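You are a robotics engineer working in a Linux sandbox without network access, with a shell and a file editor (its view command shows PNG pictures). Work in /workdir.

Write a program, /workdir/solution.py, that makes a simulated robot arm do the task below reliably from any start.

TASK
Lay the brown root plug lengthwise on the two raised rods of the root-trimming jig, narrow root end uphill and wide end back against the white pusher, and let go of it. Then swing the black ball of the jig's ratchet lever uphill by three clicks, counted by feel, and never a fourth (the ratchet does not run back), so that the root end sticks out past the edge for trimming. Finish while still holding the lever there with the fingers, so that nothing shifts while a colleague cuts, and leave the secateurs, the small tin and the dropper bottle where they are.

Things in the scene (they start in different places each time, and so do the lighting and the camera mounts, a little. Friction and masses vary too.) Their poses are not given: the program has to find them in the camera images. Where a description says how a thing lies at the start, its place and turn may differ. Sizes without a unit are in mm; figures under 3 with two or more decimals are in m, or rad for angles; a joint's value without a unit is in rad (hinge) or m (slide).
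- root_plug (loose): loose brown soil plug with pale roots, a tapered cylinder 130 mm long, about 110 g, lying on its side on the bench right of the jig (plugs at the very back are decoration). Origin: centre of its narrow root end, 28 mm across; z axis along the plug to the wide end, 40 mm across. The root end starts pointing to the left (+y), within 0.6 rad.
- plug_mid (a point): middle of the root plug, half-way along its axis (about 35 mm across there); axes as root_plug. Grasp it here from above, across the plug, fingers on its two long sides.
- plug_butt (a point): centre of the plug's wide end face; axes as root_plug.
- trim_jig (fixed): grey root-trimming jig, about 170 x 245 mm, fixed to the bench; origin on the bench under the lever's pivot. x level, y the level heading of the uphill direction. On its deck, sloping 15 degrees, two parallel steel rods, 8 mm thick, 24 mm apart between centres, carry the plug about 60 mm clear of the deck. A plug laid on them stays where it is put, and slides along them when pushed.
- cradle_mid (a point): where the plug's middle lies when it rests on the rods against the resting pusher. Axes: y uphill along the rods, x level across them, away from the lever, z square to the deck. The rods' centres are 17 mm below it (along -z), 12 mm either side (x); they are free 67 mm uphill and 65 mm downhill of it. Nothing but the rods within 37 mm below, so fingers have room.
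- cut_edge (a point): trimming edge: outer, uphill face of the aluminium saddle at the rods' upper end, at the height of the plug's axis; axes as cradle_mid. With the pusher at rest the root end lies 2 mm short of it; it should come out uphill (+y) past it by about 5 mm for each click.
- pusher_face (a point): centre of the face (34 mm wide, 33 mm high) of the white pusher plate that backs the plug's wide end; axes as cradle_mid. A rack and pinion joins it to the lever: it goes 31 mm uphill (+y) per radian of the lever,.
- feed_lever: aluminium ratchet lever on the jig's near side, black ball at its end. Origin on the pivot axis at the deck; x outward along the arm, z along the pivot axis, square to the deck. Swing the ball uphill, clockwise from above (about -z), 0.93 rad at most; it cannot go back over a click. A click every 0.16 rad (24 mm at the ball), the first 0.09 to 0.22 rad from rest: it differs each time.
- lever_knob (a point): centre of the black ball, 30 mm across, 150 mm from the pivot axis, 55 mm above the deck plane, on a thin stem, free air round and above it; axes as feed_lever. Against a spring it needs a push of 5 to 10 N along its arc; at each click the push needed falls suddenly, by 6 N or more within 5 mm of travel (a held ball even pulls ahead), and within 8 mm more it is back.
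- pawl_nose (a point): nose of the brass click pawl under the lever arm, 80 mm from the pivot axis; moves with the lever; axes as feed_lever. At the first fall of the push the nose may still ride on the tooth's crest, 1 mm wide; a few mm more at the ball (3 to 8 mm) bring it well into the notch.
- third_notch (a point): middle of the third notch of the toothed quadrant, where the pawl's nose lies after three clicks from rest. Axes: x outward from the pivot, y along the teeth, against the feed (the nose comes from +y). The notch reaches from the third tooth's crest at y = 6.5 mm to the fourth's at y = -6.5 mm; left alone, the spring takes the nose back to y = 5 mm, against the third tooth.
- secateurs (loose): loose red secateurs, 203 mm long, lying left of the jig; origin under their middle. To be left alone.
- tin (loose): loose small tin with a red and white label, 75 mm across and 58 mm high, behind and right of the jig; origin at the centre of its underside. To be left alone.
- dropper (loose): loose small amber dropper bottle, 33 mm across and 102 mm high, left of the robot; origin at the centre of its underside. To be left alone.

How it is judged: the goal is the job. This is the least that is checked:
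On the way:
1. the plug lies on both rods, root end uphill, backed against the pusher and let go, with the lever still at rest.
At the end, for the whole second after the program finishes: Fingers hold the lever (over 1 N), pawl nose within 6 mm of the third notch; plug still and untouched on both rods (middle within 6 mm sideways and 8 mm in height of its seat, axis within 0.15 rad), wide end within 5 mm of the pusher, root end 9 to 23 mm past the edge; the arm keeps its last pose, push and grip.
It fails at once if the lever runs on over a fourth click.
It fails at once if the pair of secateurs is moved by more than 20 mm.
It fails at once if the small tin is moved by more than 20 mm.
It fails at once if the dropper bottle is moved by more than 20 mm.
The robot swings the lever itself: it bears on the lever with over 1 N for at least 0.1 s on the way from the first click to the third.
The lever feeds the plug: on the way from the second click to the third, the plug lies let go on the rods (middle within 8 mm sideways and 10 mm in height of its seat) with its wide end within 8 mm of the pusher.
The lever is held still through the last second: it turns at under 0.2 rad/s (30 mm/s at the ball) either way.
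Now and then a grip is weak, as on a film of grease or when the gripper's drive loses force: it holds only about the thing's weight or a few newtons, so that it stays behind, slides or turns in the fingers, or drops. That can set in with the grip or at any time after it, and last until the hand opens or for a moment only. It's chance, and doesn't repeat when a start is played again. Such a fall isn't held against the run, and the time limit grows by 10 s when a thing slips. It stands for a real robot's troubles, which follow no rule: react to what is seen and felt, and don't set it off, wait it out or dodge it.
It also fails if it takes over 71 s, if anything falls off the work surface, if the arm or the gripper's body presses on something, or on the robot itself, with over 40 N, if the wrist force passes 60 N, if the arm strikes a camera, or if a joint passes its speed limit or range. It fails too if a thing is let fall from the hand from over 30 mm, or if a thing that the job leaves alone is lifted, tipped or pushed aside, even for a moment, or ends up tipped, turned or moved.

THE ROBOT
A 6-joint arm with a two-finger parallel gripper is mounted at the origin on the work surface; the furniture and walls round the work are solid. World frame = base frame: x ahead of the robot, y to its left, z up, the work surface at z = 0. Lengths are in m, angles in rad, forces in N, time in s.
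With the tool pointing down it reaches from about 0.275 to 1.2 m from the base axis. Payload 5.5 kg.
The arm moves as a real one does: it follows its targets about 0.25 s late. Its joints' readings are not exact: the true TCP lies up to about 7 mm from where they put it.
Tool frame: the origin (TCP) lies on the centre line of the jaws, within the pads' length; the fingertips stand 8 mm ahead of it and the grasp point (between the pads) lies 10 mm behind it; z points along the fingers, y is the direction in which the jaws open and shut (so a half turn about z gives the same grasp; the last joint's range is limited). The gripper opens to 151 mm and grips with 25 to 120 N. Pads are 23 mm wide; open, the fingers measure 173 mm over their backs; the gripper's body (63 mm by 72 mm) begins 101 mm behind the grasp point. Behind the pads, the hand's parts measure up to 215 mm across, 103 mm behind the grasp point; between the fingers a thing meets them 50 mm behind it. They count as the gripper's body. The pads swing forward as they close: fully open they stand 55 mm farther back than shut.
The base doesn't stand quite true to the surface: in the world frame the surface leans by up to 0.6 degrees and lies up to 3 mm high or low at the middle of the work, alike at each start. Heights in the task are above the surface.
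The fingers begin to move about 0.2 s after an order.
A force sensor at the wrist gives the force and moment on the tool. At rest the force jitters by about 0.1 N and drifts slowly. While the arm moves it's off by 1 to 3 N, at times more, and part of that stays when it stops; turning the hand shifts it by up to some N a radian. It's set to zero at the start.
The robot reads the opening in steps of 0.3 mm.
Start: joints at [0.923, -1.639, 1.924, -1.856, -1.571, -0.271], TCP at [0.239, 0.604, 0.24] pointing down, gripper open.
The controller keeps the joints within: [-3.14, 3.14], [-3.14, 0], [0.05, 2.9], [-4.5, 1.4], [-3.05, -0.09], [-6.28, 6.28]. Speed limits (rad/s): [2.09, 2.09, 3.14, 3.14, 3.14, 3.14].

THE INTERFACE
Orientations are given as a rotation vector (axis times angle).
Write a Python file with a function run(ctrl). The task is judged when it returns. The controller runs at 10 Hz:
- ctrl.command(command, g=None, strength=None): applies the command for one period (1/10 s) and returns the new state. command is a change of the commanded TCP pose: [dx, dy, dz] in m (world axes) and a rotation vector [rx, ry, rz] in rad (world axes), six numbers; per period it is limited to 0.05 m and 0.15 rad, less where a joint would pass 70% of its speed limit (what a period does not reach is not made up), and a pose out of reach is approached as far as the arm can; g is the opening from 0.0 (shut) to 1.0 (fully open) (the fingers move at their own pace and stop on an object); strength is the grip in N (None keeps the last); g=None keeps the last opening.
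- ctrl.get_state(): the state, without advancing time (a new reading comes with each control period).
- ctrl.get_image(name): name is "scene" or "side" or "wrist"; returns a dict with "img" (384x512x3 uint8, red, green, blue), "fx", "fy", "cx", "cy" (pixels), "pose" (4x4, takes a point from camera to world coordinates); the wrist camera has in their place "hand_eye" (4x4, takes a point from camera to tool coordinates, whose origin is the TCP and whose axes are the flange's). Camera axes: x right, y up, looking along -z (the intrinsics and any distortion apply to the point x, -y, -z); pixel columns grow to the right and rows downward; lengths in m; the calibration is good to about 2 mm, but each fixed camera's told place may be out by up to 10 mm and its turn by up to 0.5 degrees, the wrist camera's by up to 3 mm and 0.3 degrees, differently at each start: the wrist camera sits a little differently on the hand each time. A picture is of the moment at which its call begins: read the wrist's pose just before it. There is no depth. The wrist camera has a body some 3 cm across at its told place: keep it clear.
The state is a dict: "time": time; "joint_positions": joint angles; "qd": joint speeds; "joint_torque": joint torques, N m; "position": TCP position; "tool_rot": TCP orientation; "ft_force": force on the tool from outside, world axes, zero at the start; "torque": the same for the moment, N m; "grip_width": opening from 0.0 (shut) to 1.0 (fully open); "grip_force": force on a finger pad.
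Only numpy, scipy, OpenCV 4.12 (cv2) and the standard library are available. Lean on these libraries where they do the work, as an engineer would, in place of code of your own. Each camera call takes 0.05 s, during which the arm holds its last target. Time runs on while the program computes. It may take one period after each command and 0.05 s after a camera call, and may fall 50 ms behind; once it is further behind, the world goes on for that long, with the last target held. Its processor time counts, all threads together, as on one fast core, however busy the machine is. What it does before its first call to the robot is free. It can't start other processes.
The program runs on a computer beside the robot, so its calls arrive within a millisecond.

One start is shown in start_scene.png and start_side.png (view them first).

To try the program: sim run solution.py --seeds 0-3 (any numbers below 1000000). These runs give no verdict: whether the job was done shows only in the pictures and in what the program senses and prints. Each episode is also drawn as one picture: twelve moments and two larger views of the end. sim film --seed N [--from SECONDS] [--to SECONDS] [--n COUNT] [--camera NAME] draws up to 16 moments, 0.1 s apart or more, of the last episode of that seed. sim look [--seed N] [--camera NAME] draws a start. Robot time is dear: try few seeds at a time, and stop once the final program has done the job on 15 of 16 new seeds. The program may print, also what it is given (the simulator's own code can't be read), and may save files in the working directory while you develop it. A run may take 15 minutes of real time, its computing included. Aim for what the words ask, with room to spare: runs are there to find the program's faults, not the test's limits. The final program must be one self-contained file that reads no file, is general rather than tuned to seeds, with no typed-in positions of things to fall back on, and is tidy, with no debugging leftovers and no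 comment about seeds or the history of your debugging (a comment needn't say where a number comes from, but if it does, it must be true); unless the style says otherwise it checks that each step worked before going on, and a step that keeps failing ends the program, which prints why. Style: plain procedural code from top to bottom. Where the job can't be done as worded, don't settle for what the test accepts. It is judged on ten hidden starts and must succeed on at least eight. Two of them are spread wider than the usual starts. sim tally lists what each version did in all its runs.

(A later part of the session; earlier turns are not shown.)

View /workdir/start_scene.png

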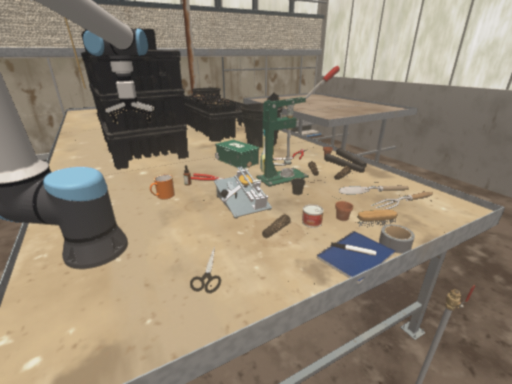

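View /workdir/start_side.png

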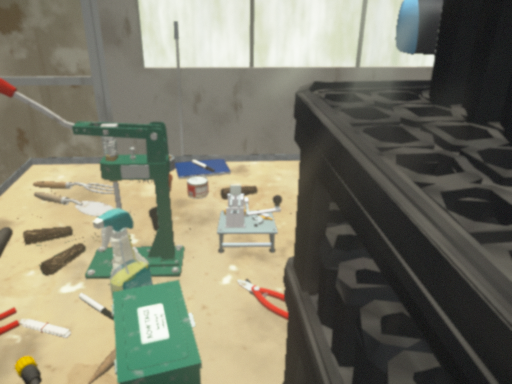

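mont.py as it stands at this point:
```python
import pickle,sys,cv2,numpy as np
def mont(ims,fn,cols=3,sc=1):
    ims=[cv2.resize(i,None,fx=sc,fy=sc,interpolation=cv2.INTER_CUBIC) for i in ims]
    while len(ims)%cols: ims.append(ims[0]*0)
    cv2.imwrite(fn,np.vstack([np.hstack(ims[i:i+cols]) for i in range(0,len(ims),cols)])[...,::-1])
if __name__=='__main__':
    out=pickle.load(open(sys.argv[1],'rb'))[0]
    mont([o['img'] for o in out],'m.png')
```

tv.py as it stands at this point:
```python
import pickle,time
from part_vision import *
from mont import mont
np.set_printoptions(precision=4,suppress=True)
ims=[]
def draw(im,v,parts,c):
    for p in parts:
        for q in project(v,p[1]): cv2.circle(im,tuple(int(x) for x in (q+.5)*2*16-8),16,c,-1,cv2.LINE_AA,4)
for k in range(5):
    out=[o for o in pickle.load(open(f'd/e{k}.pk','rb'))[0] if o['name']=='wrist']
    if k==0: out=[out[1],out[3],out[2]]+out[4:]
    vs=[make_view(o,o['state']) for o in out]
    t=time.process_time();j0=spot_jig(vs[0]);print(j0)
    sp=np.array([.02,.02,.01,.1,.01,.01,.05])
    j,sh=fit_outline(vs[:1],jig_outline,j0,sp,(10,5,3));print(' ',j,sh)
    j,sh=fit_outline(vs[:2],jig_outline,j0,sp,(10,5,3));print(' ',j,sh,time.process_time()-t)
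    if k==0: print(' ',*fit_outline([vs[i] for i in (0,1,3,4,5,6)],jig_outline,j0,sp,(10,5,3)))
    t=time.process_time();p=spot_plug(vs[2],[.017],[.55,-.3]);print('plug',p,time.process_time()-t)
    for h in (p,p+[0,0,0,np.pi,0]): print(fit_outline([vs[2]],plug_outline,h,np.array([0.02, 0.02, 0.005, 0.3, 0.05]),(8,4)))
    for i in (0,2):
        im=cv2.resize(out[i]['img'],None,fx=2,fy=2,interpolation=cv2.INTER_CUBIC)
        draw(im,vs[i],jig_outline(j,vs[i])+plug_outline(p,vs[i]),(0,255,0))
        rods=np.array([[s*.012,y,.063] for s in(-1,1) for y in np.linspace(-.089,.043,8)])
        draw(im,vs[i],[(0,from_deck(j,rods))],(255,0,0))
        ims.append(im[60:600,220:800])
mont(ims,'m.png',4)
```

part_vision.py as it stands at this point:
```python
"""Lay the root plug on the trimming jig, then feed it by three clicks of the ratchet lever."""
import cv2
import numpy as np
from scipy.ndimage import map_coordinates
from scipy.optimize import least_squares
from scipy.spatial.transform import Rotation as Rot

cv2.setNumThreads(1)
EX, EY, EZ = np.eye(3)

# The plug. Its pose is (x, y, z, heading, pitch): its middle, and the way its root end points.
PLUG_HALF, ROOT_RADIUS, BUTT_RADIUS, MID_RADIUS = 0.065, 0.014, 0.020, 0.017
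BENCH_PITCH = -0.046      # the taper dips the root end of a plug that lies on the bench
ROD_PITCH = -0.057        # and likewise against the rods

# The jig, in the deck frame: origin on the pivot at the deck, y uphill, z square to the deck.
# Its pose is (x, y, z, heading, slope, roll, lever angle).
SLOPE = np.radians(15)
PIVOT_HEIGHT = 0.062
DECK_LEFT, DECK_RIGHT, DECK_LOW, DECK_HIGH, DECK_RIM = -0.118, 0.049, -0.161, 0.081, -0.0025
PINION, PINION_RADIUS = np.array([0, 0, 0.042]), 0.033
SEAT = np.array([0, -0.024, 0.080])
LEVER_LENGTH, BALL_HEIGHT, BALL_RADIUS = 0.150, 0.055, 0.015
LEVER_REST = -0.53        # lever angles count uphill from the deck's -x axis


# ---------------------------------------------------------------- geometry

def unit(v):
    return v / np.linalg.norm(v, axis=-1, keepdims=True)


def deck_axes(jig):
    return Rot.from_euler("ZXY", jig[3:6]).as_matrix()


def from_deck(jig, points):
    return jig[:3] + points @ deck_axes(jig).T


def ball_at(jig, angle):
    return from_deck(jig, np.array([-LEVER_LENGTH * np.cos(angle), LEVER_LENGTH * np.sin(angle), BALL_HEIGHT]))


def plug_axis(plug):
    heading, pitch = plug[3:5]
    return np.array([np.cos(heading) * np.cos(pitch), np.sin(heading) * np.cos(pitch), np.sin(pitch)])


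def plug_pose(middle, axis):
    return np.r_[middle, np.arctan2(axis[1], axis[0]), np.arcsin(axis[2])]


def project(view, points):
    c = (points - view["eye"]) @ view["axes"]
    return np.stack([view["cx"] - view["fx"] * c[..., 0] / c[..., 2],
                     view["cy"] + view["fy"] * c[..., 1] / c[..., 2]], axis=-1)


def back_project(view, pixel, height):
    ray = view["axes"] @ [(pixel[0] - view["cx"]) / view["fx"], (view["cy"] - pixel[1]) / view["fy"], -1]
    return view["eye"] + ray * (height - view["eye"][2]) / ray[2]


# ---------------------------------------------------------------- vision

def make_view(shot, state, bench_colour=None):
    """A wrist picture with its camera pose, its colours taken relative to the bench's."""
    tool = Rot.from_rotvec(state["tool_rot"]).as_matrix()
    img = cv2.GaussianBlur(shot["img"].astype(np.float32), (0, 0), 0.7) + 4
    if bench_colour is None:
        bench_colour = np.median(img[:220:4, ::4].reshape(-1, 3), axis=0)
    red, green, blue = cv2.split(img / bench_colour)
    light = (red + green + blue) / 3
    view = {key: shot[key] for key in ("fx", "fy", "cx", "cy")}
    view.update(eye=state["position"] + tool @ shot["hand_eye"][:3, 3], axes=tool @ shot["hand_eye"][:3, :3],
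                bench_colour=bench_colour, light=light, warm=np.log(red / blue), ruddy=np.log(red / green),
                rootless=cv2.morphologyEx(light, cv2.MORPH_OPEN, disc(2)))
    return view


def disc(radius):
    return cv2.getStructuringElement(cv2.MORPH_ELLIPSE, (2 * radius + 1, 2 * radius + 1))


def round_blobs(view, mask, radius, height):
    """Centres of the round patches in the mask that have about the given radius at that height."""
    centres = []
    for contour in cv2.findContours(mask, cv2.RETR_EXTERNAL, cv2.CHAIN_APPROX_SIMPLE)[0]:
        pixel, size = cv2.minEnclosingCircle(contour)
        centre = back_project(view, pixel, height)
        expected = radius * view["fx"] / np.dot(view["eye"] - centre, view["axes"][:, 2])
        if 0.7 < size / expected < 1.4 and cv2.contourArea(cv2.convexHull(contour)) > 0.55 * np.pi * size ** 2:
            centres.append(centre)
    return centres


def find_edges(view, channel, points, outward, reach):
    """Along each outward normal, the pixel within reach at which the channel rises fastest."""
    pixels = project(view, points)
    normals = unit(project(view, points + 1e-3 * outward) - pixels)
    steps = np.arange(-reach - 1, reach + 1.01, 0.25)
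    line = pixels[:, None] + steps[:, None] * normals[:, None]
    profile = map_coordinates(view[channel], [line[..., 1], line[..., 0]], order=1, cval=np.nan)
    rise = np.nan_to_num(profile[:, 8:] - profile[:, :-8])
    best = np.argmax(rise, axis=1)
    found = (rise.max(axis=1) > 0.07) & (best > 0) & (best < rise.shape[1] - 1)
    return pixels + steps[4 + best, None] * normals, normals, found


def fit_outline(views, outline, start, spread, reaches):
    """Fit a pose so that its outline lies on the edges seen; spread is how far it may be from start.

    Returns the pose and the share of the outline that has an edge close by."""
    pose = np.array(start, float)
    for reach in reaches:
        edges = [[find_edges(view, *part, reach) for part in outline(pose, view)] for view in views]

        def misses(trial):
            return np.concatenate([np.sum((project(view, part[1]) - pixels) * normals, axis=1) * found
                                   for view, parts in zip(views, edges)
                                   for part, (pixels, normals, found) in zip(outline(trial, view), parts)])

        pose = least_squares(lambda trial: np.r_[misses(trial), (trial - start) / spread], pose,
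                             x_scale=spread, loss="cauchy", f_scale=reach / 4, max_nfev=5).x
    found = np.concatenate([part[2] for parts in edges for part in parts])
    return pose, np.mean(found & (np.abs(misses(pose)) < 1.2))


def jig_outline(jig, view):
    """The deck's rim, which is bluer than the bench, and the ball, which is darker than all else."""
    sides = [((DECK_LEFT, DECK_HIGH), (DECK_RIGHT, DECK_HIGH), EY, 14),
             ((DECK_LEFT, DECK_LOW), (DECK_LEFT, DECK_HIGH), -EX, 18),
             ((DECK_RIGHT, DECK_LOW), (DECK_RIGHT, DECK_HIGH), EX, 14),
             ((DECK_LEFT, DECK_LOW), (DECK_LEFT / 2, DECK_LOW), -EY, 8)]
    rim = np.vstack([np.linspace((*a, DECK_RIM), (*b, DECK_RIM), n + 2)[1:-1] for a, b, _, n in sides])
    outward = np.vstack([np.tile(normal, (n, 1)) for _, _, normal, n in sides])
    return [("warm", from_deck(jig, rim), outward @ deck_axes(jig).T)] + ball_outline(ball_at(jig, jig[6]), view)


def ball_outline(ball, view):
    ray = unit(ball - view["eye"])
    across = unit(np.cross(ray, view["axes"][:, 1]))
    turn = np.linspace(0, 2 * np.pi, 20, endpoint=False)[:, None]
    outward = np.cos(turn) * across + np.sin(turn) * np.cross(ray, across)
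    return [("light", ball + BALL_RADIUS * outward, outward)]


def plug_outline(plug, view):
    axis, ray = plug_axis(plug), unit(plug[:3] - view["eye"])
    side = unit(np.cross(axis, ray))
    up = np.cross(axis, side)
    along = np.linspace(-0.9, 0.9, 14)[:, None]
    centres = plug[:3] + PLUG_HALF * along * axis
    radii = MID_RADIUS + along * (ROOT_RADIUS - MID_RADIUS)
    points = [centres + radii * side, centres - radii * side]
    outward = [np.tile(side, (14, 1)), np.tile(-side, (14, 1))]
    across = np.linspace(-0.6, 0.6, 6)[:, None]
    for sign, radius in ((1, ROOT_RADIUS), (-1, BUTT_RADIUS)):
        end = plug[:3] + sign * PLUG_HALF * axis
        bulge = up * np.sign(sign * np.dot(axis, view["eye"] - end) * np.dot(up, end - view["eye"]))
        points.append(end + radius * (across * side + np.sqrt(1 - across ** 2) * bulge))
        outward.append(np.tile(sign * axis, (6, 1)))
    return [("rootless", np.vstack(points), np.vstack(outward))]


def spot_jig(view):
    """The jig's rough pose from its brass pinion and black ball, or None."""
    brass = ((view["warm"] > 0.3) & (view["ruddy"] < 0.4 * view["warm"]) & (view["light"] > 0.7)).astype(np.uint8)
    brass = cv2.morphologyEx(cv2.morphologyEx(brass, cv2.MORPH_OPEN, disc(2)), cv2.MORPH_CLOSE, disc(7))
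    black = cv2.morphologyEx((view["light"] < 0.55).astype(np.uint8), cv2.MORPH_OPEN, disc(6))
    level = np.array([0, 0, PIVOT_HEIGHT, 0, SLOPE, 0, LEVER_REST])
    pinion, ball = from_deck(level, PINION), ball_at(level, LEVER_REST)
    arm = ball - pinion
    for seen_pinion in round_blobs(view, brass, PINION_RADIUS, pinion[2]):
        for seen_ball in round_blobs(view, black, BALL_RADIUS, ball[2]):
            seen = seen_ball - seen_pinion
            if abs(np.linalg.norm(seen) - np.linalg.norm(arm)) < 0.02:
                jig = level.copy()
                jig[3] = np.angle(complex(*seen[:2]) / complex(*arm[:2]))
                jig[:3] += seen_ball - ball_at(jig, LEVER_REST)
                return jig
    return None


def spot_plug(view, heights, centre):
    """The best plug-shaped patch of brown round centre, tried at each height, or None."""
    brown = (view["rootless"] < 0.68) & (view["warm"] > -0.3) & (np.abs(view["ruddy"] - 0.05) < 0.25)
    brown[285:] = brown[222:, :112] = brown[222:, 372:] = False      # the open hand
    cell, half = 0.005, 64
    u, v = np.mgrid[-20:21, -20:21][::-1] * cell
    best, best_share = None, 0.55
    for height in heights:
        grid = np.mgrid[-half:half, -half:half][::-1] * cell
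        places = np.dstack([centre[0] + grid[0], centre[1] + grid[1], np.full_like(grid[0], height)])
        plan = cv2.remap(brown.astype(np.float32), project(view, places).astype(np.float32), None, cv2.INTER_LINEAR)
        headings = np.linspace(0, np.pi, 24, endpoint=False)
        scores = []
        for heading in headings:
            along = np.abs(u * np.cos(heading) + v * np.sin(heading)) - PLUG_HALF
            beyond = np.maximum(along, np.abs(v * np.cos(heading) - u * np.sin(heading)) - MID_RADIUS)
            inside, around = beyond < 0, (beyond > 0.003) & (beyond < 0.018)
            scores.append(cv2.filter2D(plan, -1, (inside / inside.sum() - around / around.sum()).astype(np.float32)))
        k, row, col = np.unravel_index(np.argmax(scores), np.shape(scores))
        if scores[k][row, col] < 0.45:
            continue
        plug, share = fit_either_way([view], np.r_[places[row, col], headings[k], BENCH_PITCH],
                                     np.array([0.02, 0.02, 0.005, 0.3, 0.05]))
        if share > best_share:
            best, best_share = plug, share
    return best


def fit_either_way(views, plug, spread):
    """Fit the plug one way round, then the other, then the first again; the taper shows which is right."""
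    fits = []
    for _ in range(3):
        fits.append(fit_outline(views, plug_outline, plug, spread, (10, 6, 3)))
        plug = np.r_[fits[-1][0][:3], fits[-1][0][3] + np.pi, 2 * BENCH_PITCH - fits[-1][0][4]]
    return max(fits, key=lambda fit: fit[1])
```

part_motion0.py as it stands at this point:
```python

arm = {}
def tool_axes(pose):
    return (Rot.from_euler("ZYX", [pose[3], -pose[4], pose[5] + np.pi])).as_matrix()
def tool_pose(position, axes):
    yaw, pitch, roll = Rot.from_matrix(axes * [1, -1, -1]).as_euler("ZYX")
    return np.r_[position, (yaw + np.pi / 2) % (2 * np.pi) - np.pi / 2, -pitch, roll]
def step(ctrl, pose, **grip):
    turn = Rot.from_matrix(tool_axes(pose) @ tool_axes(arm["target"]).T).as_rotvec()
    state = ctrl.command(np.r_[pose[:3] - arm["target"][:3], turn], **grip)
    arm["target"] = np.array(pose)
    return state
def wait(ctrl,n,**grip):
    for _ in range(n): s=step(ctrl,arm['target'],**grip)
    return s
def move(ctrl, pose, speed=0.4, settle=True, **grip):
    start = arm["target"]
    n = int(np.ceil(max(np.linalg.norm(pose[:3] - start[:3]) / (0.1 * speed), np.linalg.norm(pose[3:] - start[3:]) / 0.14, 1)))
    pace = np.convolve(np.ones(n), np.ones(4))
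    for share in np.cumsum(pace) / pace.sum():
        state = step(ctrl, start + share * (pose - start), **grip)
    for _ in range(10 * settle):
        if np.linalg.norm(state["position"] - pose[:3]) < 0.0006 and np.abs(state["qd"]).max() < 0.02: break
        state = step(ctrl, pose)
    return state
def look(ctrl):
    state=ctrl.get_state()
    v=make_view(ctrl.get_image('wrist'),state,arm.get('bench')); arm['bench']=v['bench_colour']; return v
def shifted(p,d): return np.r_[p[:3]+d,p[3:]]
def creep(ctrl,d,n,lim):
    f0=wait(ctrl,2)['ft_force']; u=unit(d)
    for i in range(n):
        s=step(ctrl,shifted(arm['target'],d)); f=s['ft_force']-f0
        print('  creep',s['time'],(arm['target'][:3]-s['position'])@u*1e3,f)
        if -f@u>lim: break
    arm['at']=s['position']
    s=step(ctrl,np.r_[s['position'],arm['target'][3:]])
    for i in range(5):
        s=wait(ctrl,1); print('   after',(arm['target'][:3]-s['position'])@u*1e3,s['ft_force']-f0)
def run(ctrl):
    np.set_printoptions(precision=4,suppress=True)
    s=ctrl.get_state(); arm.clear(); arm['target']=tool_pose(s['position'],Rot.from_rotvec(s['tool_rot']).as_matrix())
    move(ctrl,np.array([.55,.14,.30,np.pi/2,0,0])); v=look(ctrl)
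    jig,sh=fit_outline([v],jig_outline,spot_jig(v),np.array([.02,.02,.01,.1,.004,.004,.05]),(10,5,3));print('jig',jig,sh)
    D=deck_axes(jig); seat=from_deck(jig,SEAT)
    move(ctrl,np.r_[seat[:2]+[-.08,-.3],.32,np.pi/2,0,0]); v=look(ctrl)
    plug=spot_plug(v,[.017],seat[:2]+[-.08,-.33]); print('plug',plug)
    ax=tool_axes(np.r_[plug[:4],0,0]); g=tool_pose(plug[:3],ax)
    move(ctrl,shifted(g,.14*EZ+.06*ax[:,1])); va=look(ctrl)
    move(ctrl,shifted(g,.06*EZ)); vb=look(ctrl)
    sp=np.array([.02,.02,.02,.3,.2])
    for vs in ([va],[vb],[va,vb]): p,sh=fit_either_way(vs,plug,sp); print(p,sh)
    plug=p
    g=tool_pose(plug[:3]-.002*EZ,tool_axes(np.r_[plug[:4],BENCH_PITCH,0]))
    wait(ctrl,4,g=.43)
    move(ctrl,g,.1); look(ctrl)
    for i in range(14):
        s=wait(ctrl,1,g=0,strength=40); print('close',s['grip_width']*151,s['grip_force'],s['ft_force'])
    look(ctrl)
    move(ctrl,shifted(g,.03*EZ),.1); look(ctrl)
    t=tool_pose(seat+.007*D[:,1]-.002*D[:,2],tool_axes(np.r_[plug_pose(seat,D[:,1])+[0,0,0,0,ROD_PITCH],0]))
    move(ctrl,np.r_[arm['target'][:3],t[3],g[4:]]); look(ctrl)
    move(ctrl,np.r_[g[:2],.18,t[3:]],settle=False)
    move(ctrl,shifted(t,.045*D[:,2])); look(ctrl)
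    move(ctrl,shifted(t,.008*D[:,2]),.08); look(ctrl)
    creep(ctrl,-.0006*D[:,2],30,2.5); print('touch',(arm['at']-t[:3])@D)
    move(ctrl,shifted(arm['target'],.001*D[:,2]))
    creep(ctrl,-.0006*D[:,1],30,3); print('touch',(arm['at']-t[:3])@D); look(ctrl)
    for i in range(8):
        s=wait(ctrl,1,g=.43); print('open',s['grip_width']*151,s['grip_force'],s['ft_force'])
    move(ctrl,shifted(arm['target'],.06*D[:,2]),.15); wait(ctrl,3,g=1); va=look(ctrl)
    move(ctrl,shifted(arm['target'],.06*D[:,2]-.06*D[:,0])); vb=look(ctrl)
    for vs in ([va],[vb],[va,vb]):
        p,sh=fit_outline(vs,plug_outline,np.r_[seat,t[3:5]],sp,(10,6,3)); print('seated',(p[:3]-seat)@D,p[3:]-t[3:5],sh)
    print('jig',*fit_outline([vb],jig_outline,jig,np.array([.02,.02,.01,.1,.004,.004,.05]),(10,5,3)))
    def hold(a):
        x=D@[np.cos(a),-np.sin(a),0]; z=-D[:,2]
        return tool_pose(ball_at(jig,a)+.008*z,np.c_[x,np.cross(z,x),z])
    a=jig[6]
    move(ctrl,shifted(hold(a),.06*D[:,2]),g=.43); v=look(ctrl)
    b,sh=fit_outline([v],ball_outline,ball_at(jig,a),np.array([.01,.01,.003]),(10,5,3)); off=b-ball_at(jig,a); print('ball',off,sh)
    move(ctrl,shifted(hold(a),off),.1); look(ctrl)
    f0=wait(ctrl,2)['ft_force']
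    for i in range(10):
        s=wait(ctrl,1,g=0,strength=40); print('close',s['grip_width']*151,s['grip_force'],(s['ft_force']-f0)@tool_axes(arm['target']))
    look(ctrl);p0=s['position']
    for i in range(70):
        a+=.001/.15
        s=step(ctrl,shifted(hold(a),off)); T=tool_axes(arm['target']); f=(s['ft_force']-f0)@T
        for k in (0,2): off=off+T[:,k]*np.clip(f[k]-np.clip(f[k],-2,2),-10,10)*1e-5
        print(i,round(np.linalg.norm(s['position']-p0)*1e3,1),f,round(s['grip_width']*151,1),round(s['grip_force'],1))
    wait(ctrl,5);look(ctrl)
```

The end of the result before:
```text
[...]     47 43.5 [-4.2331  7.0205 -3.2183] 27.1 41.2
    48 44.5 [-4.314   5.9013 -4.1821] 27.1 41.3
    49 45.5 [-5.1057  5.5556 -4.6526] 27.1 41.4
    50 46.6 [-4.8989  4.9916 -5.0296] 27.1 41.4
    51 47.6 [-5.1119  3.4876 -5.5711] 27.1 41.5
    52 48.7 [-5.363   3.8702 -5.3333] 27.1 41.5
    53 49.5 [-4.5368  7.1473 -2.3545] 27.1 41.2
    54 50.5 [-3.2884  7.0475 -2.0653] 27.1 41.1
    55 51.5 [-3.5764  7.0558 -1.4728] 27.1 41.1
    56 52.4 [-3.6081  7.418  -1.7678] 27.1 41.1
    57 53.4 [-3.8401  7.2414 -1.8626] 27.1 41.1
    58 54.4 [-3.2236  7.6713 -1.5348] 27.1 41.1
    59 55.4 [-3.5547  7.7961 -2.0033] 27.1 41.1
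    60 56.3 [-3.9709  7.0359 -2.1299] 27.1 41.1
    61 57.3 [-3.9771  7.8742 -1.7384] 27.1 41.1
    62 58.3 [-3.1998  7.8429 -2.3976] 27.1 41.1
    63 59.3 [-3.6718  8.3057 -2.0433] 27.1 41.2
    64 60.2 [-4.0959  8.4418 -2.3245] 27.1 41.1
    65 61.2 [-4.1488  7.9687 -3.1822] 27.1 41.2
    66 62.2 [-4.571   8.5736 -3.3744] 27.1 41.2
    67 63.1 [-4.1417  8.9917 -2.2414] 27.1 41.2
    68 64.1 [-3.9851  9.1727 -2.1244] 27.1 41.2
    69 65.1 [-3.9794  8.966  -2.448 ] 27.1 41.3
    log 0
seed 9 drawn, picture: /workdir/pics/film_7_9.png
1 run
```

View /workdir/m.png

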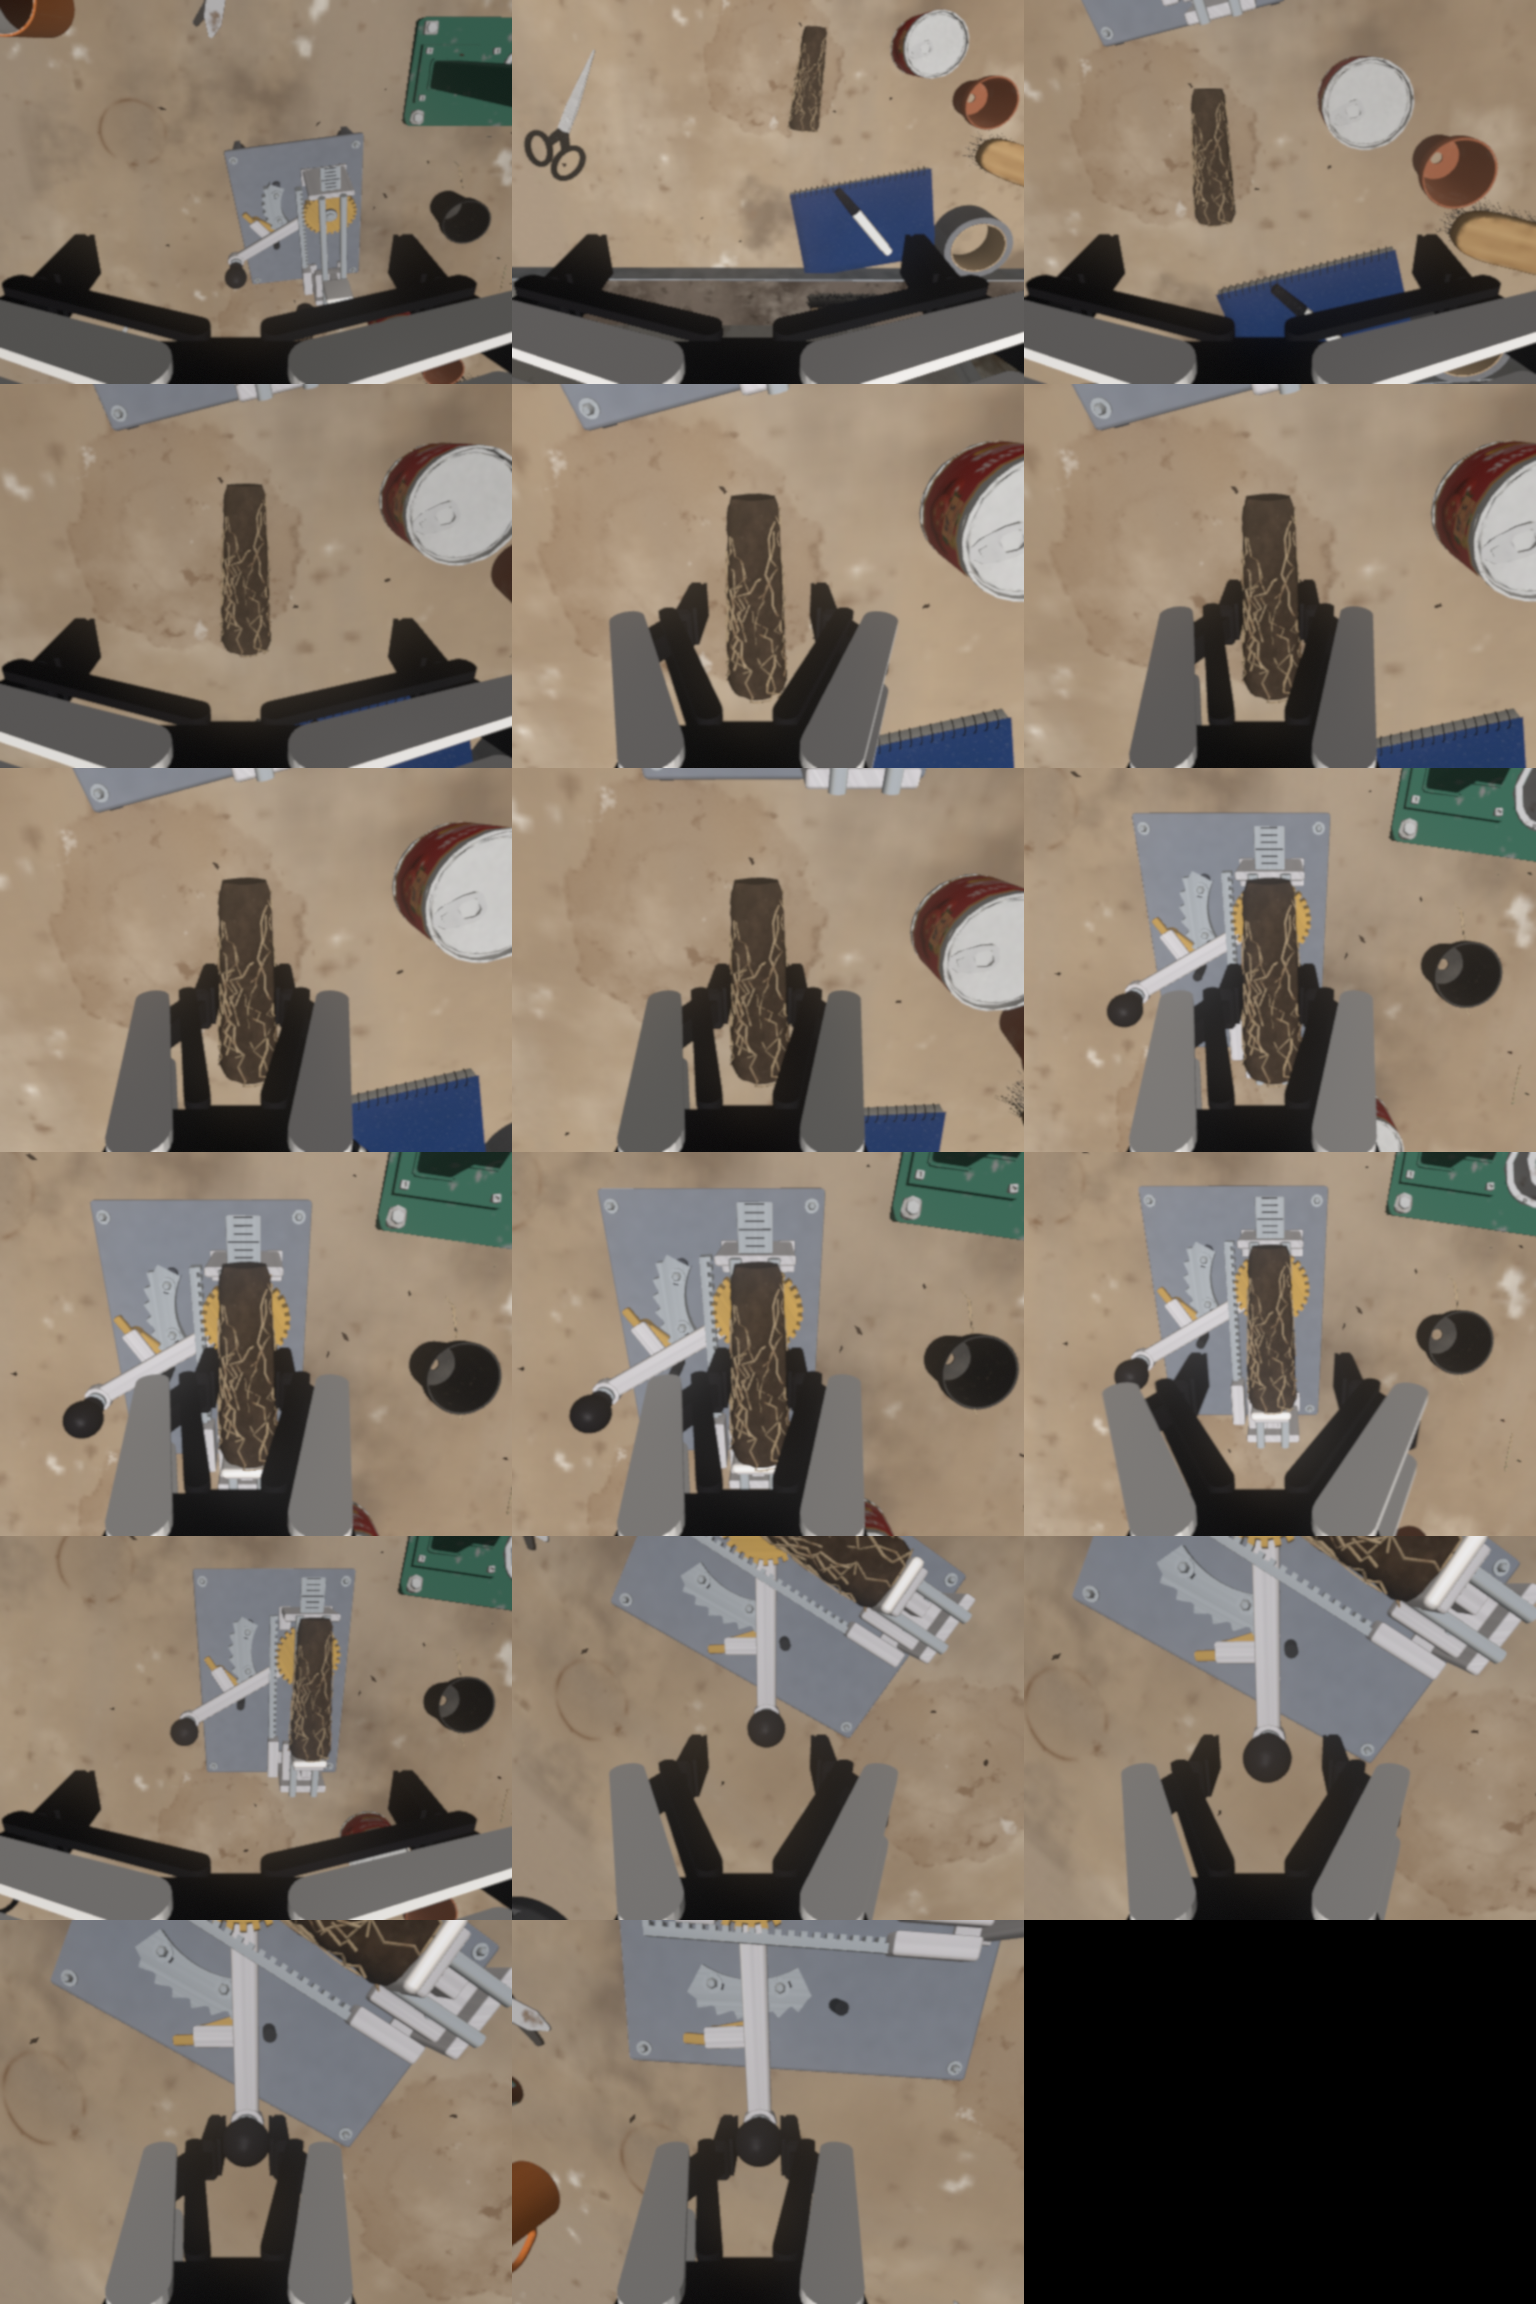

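```bash
cd /workdir; cat > cal.py <<'E'
import pickle,time
from part_vision import *
from mont import mont
np.set_printoptions(precision=1,suppress=True,linewidth=200)
out=pickle.load(open('d/r0.pk','rb'))[0]
e0=pickle.load(open('d/e0.pk','rb'))[0]
ims=[]
for o,plug in [(out[3],[.6309,-.2178,.020,1.474,-.046]),(out[4],[.6309,-.2178,.020,1.474,-.046]),(out[2],[.6309,-.2178,.020,1.474,-.046]),(e0[4],[.5389,-.1809,.020,4.81,-.046]),(e0[7],[.5389,-.1809,.020,4.81,-.046])]:
    v=make_view(o,o['state']); plug=np.array(plug)
    ax=plug_axis(plug); side=unit(np.cross(ax,plug[:3]-v['eye']))
    t=np.linspace(-.06,.06,13)[:,None]; w=0
    for sg in (1,-1):
        P=plug[:3]+t*ax+sg*side*(.017-t*.046)
        px,n,f=find_edges(v,'rootless',P,sg*side,8)
        sc=np.linalg.norm(project(v,P+1e-3*side)-project(v,P),axis=1)
        w=w+np.sum((px-project(v,P))*n,1)/sc+17-t[:,0]*46
    print(w)
    im=cv2.resize(o['img'],None,fx=4,fy=4,interpolation=cv2.INTER_CUBIC)
    for q in project(v,plug_outline(plug,v)[0][1]): cv2.circle(im,tuple(int(x) for x in (q+.5)*4),2,(0,255,0),-1)
    c=(project(v,plug[:3])*4).astype(int); im=cv2.copyMakeBorder(im,500,500,500,500,0)
    ims.append(im[c[1]:c[1]+1000,c[0]+300:c[0]+700])
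mont(ims[:4],'m.png',4)
E
python3 cal.py
```

View /workdir/m.png

```text
[42.  39.2 39.7 37.6 38.9 35.9 35.6 34.6 34.1 32.8 32.6 31.5 28.8]
[41.1 40.  40.6 37.4 38.4 31.8 36.4 35.2 34.7 33.1 32.5 31.8 28.5]
[42.  40.6 40.6 41.  38.8 27.9 36.1 35.7 34.5 33.1 30.3 31.9 29.6]
[41.2 39.2 39.4 38.8 36.7 37.  35.2 35.2 34.3 33.4 32.5 31.6 29.4]
[41.8 41.8 40.9 41.7 34.1 37.2 36.3 36.3 36.3 35.1 33.  32.  31.7]
```

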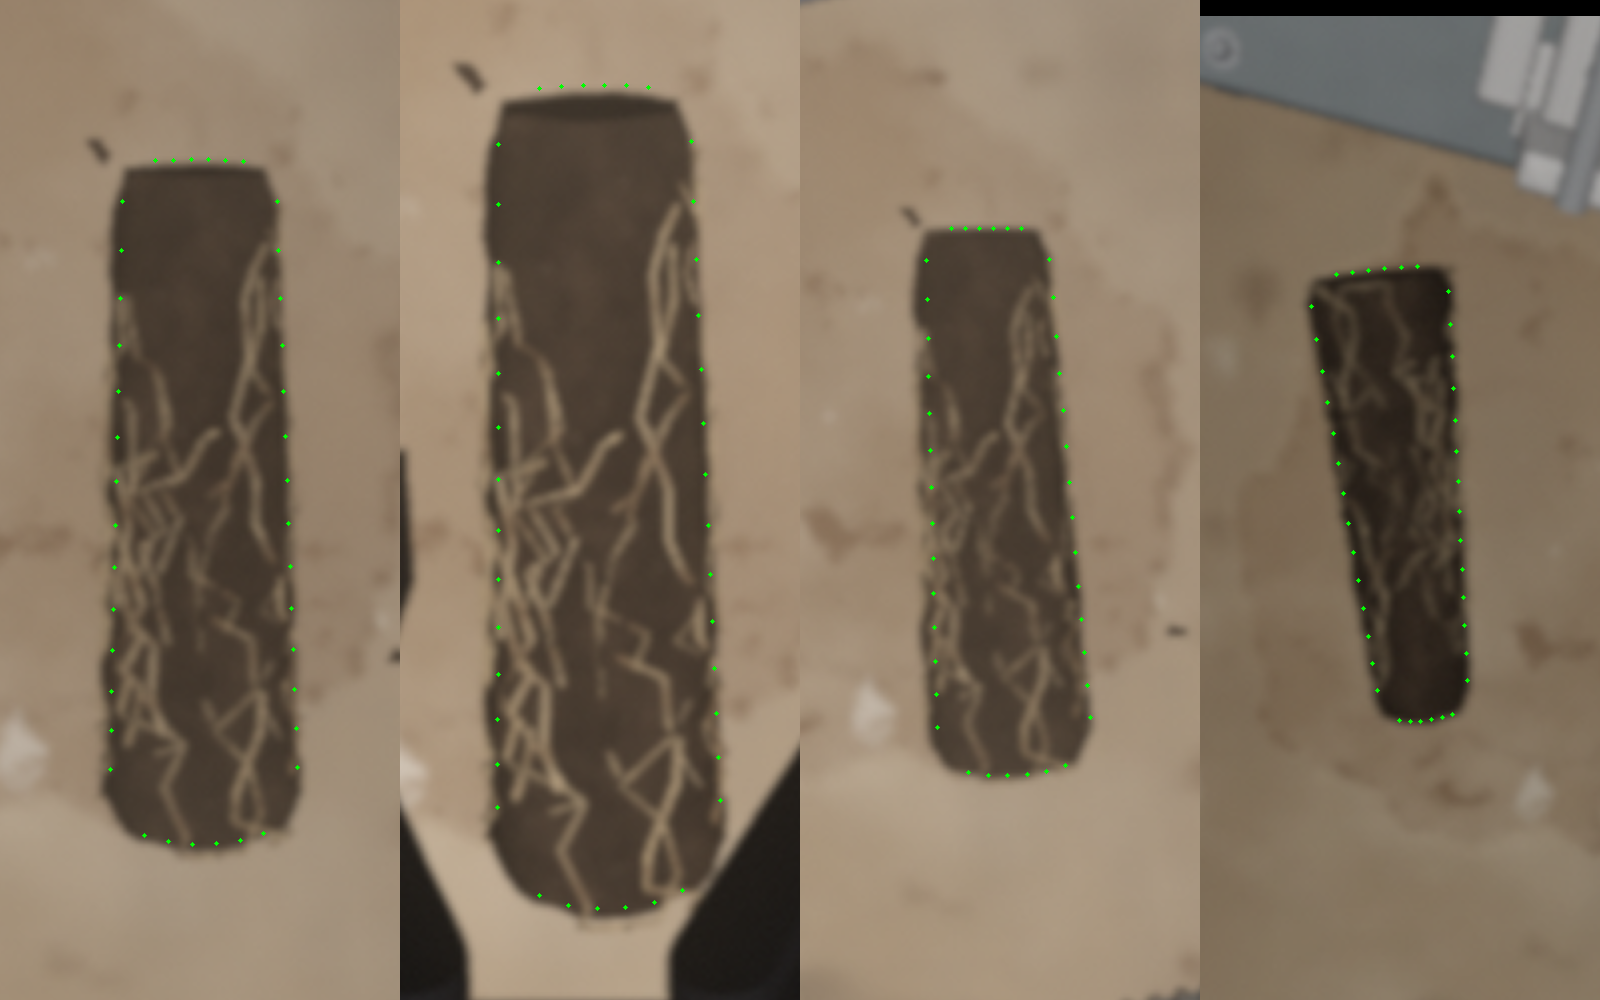

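```bash
cd /workdir; python3 - <<'E'
s=open('part_vision.py').read()
def rep(a,b):
    global s
    assert s.count(a)==1,a
    s=s.replace(a,b)
rep("PLUG_HALF, ROOT_RADIUS, BUTT_RADIUS, MID_RADIUS = 0.065, 0.014, 0.020, 0.017\n",
"PLUG_HALF, MID_RADIUS = 0.065, 0.017\nSEEN_RADIUS, SEEN_TAPER, ROOT_FACE, BUTT_FACE = 0.018, 0.0026, 0.013, 0.020      # its outline in pictures\n")
rep("radii = MID_RADIUS + along * (ROOT_RADIUS - MID_RADIUS)","radii = SEEN_RADIUS - SEEN_TAPER * along")
rep("((1, ROOT_RADIUS), (-1, BUTT_RADIUS))","((1, ROOT_FACE), (-1, BUTT_FACE))")
rep("np.linspace(-0.9, 0.9, 14)","np.linspace(-0.85, 0.85, 14)")
rep("0.150, 0.055, 0.015\n","0.150, 0.055, 0.0147\n")
rep("from the deck's -x axis\n",'''from the deck's -x axis
CLICK_PITCH, FIRST_CLICK_BY, PAST_CLICK = 0.024, 0.033, 0.008      # travel of the ball
CLICK_FALL = 3.0          # a fall of the push by this many newtons is a click

# The hand. Its pose is (x, y, z, yaw, pitch, roll), all three angles zero with the tool pointing down.
FULL_OPENING, READY = 0.151, 0.42
PLUG_GRIP, BALL_GRIP = 40, 30
LOOK_YAW = np.pi / 2
TRIES = 4

memory = {}               # the commanded hand pose, and what has been learnt about the camera
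''')
a=s.index("def make_view");b=s.index("def disc")
s=s[:a]+'''def look(ctrl):
    """A wrist picture with its camera pose, its colours taken relative to the bench's."""
    state = ctrl.get_state()
    shot = ctrl.get_image("wrist")
    tool = Rot.from_rotvec(state["tool_rot"]).as_matrix()
    img = cv2.GaussianBlur(shot["img"].astype(np.float32), (0, 0), 0.7) + 4
    bench = memory.setdefault("bench_colour", np.median(img[:220:4, ::4].reshape(-1, 3), axis=0))
    red, green, blue = cv2.split(img / bench)
    light = (red + green + blue) / 3
    view = {key: shot[key] for key in ("fx", "fy", "cx", "cy")}
    view.update(tcp=state["position"], tool=tool, axes=tool @ shot["hand_eye"][:3, :3],
                eye=state["position"] + tool @ (shot["hand_eye"][:3, 3] + memory["camera_shift"] * EY),
                light=light, warm=np.log(red / blue), ruddy=np.log(red / green),
                rootless=cv2.morphologyEx(light, cv2.MORPH_OPEN, disc(2)))
    return view


'''+s[b:]
a=s.index("    pose = np.array(start, float)");b=s.index("def jig_outline")
s=s[:a]+'''    def edges_near(pose, reach):
        return [[find_edges(view, *part, reach) for part in outline(pose, view)] for view in views]

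    def misses(pose, edges):
        return np.concatenate([np.where(found, np.sum((project(view, part[1]) - pixels) * normals, axis=1), np.inf)
                               for view, parts in zip(views, edges)
                               for part, (pixels, normals, found) in zip(outline(pose, view), parts)])

    def residuals(change, edges, scale):
        miss = misses(start + change * spread, edges)
        return np.r_[scale * np.arctan(miss / scale), change]      # an outlier's pull fades

    change = np.zeros(len(start))
    for reach in reaches:
        change = least_squares(residuals, change, args=(edges_near(start + change * spread, reach), reach / 2),
                               method="lm", x_scale=1.0, diff_step=None, max_nfev=40).x
    pose = start + change * spread
    return pose, np.mean(np.abs(misses(pose, edges_near(pose, 4))) < 1.5)


def finger_outline(fit, view):
    """The inner edges of the fully open fingertips, shifted sideways by fit[0] and apart by fit[1]."""
    sides = np.repeat([-1, 1], 6)[:, None]
    edge = np.tile(np.linspace((0.0115, 0, -0.053), (0.0115, 0, -0.066), 6), (2, 1))
    edge += (fit[0] + sides * (FULL_OPENING / 2 + fit[1])) * EY
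    return [("light", view["tcp"] + edge @ view["tool"].T, -sides * view["tool"][:, 1])]


'''+s[b:]
s=s.replace('method="lm", x_scale=1.0, diff_step=None, max_nfev=40','max_nfev=8')
open('part_vision.py','w').write(s)
E
cat > tv.py <<'E'
import pickle,time
from part_vision import *
np.set_printoptions(precision=4,suppress=True,linewidth=200)
class F:
    def __init__(s,o): s.o=o
    def get_state(s): return s.o['state']
    def get_image(s,n): return s.o
def L(o): return look(F(o))
if __name__=='__main__':
  for k in range(6):
    out=[o for o in pickle.load(open(f'd/e{k}.pk' if k<5 else 'd/r0.pk','rb'))[0] if o['name']=='wrist']
    if k==0: out=[out[1],out[3],out[2]]+out[4:]
    if k==5: r0=out;out=[out[0],out[0],out[1]]
    memory.clear();memory['camera_shift']=0
    vs=[L(o) for o in out]
    print('fingers',[fit_outline([v],finger_outline,np.zeros(2),np.array([.01,.01]),(12,5,3)) for v in vs[:3]])
    t=time.process_time();j0=spot_jig(vs[0])
    sp=np.array([.02,.02,.01,.1,.004,.004,.05])
    j,sh=fit_outline(vs[:1],jig_outline,j0,sp,(10,5,3));print(' jig',j,sh,time.process_time()-t)
    t=time.process_time();p=spot_plug(vs[2],[.017],[.55,-.3]);print(' plug',p,time.process_time()-t)
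    for h in (p,p+[0,0,0,np.pi,0]): print('   ',*fit_outline([vs[2]],plug_outline,h,np.array([0.02, 0.02, 0.005, 0.3, 0.05]),(10,6,3)))
  vs=[L(o) for o in r0]
  print(*fit_either_way(vs[2:4],p,np.array([.02,.02,.02,.3,.2])))
  for i in (8,9,11,12,13,14,16):
    print(i,*fit_outline([vs[i]],jig_outline,j+[0,0,0,0,0,0,.44*(i==16)],np.array([.004,.004,.002,.01,.001,.001,.05]),(10,5,3)))
E
python3 tv.py
```

```text
fingers [(array([ 0.0011, -0.003 ]), np.float64(0.25)), (array([ 0.0011, -0.003 ]), np.float64(0.25)), (array([ 0.001, -0.003]), np.float64(0.3333333333333333))]
 jig [ 0.6323  0.0584  0.0666 -0.2462  0.2589  0.0015 -0.5325] 0.8783783783783784 0.04304296900000004
 plug [ 0.5388 -0.1815  0.0204  4.8074 -0.0596] 0.1033341200000002
    [ 0.5387 -0.1814  0.0211  4.8066 -0.0636] 1.0
    [ 0.5381 -0.18    0.0166  8.0087 -0.0311] 0.7
fingers [(array([ 0.0016, -0.0043]), np.float64(0.16666666666666666)), (array([ 0.0013, -0.0041]), np.float64(0.25)), (array([ 0.0015, -0.0043]), np.float64(0.16666666666666666))]
 jig [ 0.6413  0.1209  0.0626 -0.1129  0.2611 -0.0003 -0.5325] 0.9324324324324325 0.04245496900000001
 plug [ 0.3991 -0.3465  0.0174  9.11   -0.0783] 0.08820936200000018
    [ 0.3994 -0.346   0.0185  9.1101 -0.0787] 0.95
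    [ 0.3995 -0.3482  0.0137 12.2616 -0.0624] 0.775
fingers [(array([ 0.0003, -0.0036]), np.float64(0.16666666666666666)), (array([ 0.0007, -0.0032]), np.float64(0.16666666666666666)), (array([ 0.0003, -0.0036]), np.float64(0.16666666666666666))]
 jig [ 0.6189  0.1379  0.0639  0.1387  0.2591  0.0007 -0.5313] 0.9594594594594594 0.040206586000000044
 plug [ 0.5036 -0.3199  0.0185  1.775  -0.0577] 0.10446540000000004
    [ 0.5036 -0.3197  0.0189  1.7752 -0.0629] 1.0
    [ 0.5047 -0.3195  0.0266  4.8354  0.0221] 0.7
fingers [(array([ 0.0012, -0.0039]), np.float64(0.16666666666666666)), (array([ 0.0014, -0.0037]), np.float64(0.4166666666666667)), (array([ 0.0012, -0.0039]), np.float64(0.16666666666666666))]
 jig [ 0.6445  0.0639  0.0654  0.1353  0.2585  0.0002 -0.5323] 0.918918918918919 0.045308161999999985
 plug [ 0.631  -0.2179  0.0205  1.4832 -0.0462] 0.09556899000000008
    [ 0.6308 -0.2176  0.022   1.4801 -0.0524] 0.95
    [ 0.63   -0.2189  0.0261  4.7123 -0.029 ] 0.7
fingers [(array([ 0.0011, -0.0043]), np.float64(0.25)), (array([ 0.001 , -0.0043]), np.float64(0.25)), (array([ 0.0011, -0.0043]), np.float64(0.25))]
 jig [ 0.6285  0.0674  0.0641 -0.1357  0.2592  0.0008 -0.5294] 0.9324324324324325 0.046998414999999794
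 plug [ 0.4615 -0.2188  0.0168  1.1616 -0.0523] 0.0930261670000001
    [ 0.4615 -0.2188  0.0168  1.1619 -0.0574] 1.0
    [ 0.4611 -0.22    0.0222  4.365  -0.0248] 0.675
fingers [(array([ 0.0013, -0.0038]), np.float64(0.16666666666666666)), (array([ 0.0013, -0.0038]), np.float64(0.16666666666666666)), (array([ 0.0012, -0.0039]), np.float64(0.25))]
 jig [ 0.6444  0.0643  0.0657  0.1356  0.2585  0.0004 -0.5334] 0.9324324324324325 0.05102696000000018
 plug [ 0.631  -0.2177  0.0188  1.4778 -0.0493] 0.10088110699999975
    [ 0.631  -0.2178  0.0193  1.4779 -0.0543] 1.0
    [ 0.6303 -0.2179  0.0234  4.694  -0.0087] 0.725
[ 0.6302 -0.2177  0.0218  1.4793 -0.0649] 0.95
8 [ 0.645   0.0623  0.0646  0.1354  0.2585  0.0003 -0.5368] 0.7432432432432432
9 [ 0.645   0.0622  0.0642  0.1354  0.2585  0.0003 -0.5372] 0.7297297297297297
11 [ 0.645   0.0622  0.0641  0.1368  0.2586  0.0003 -0.5356] 0.7837837837837838
12 [ 0.6446  0.0618  0.065   0.1356  0.2585  0.0004 -0.5349] 0.972972972972973
13 [ 0.6451  0.0581  0.0635  0.1351  0.2587  0.0002 -0.5375] 0.7162162162162162
14 [ 0.6452  0.058   0.0632  0.1343  0.2586  0.0002 -0.5379] 0.6486486486486487
16 [ 0.6443  0.0576  0.0633  0.1352  0.2585  0.0003 -0.0962] 0.5945945945945946
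```

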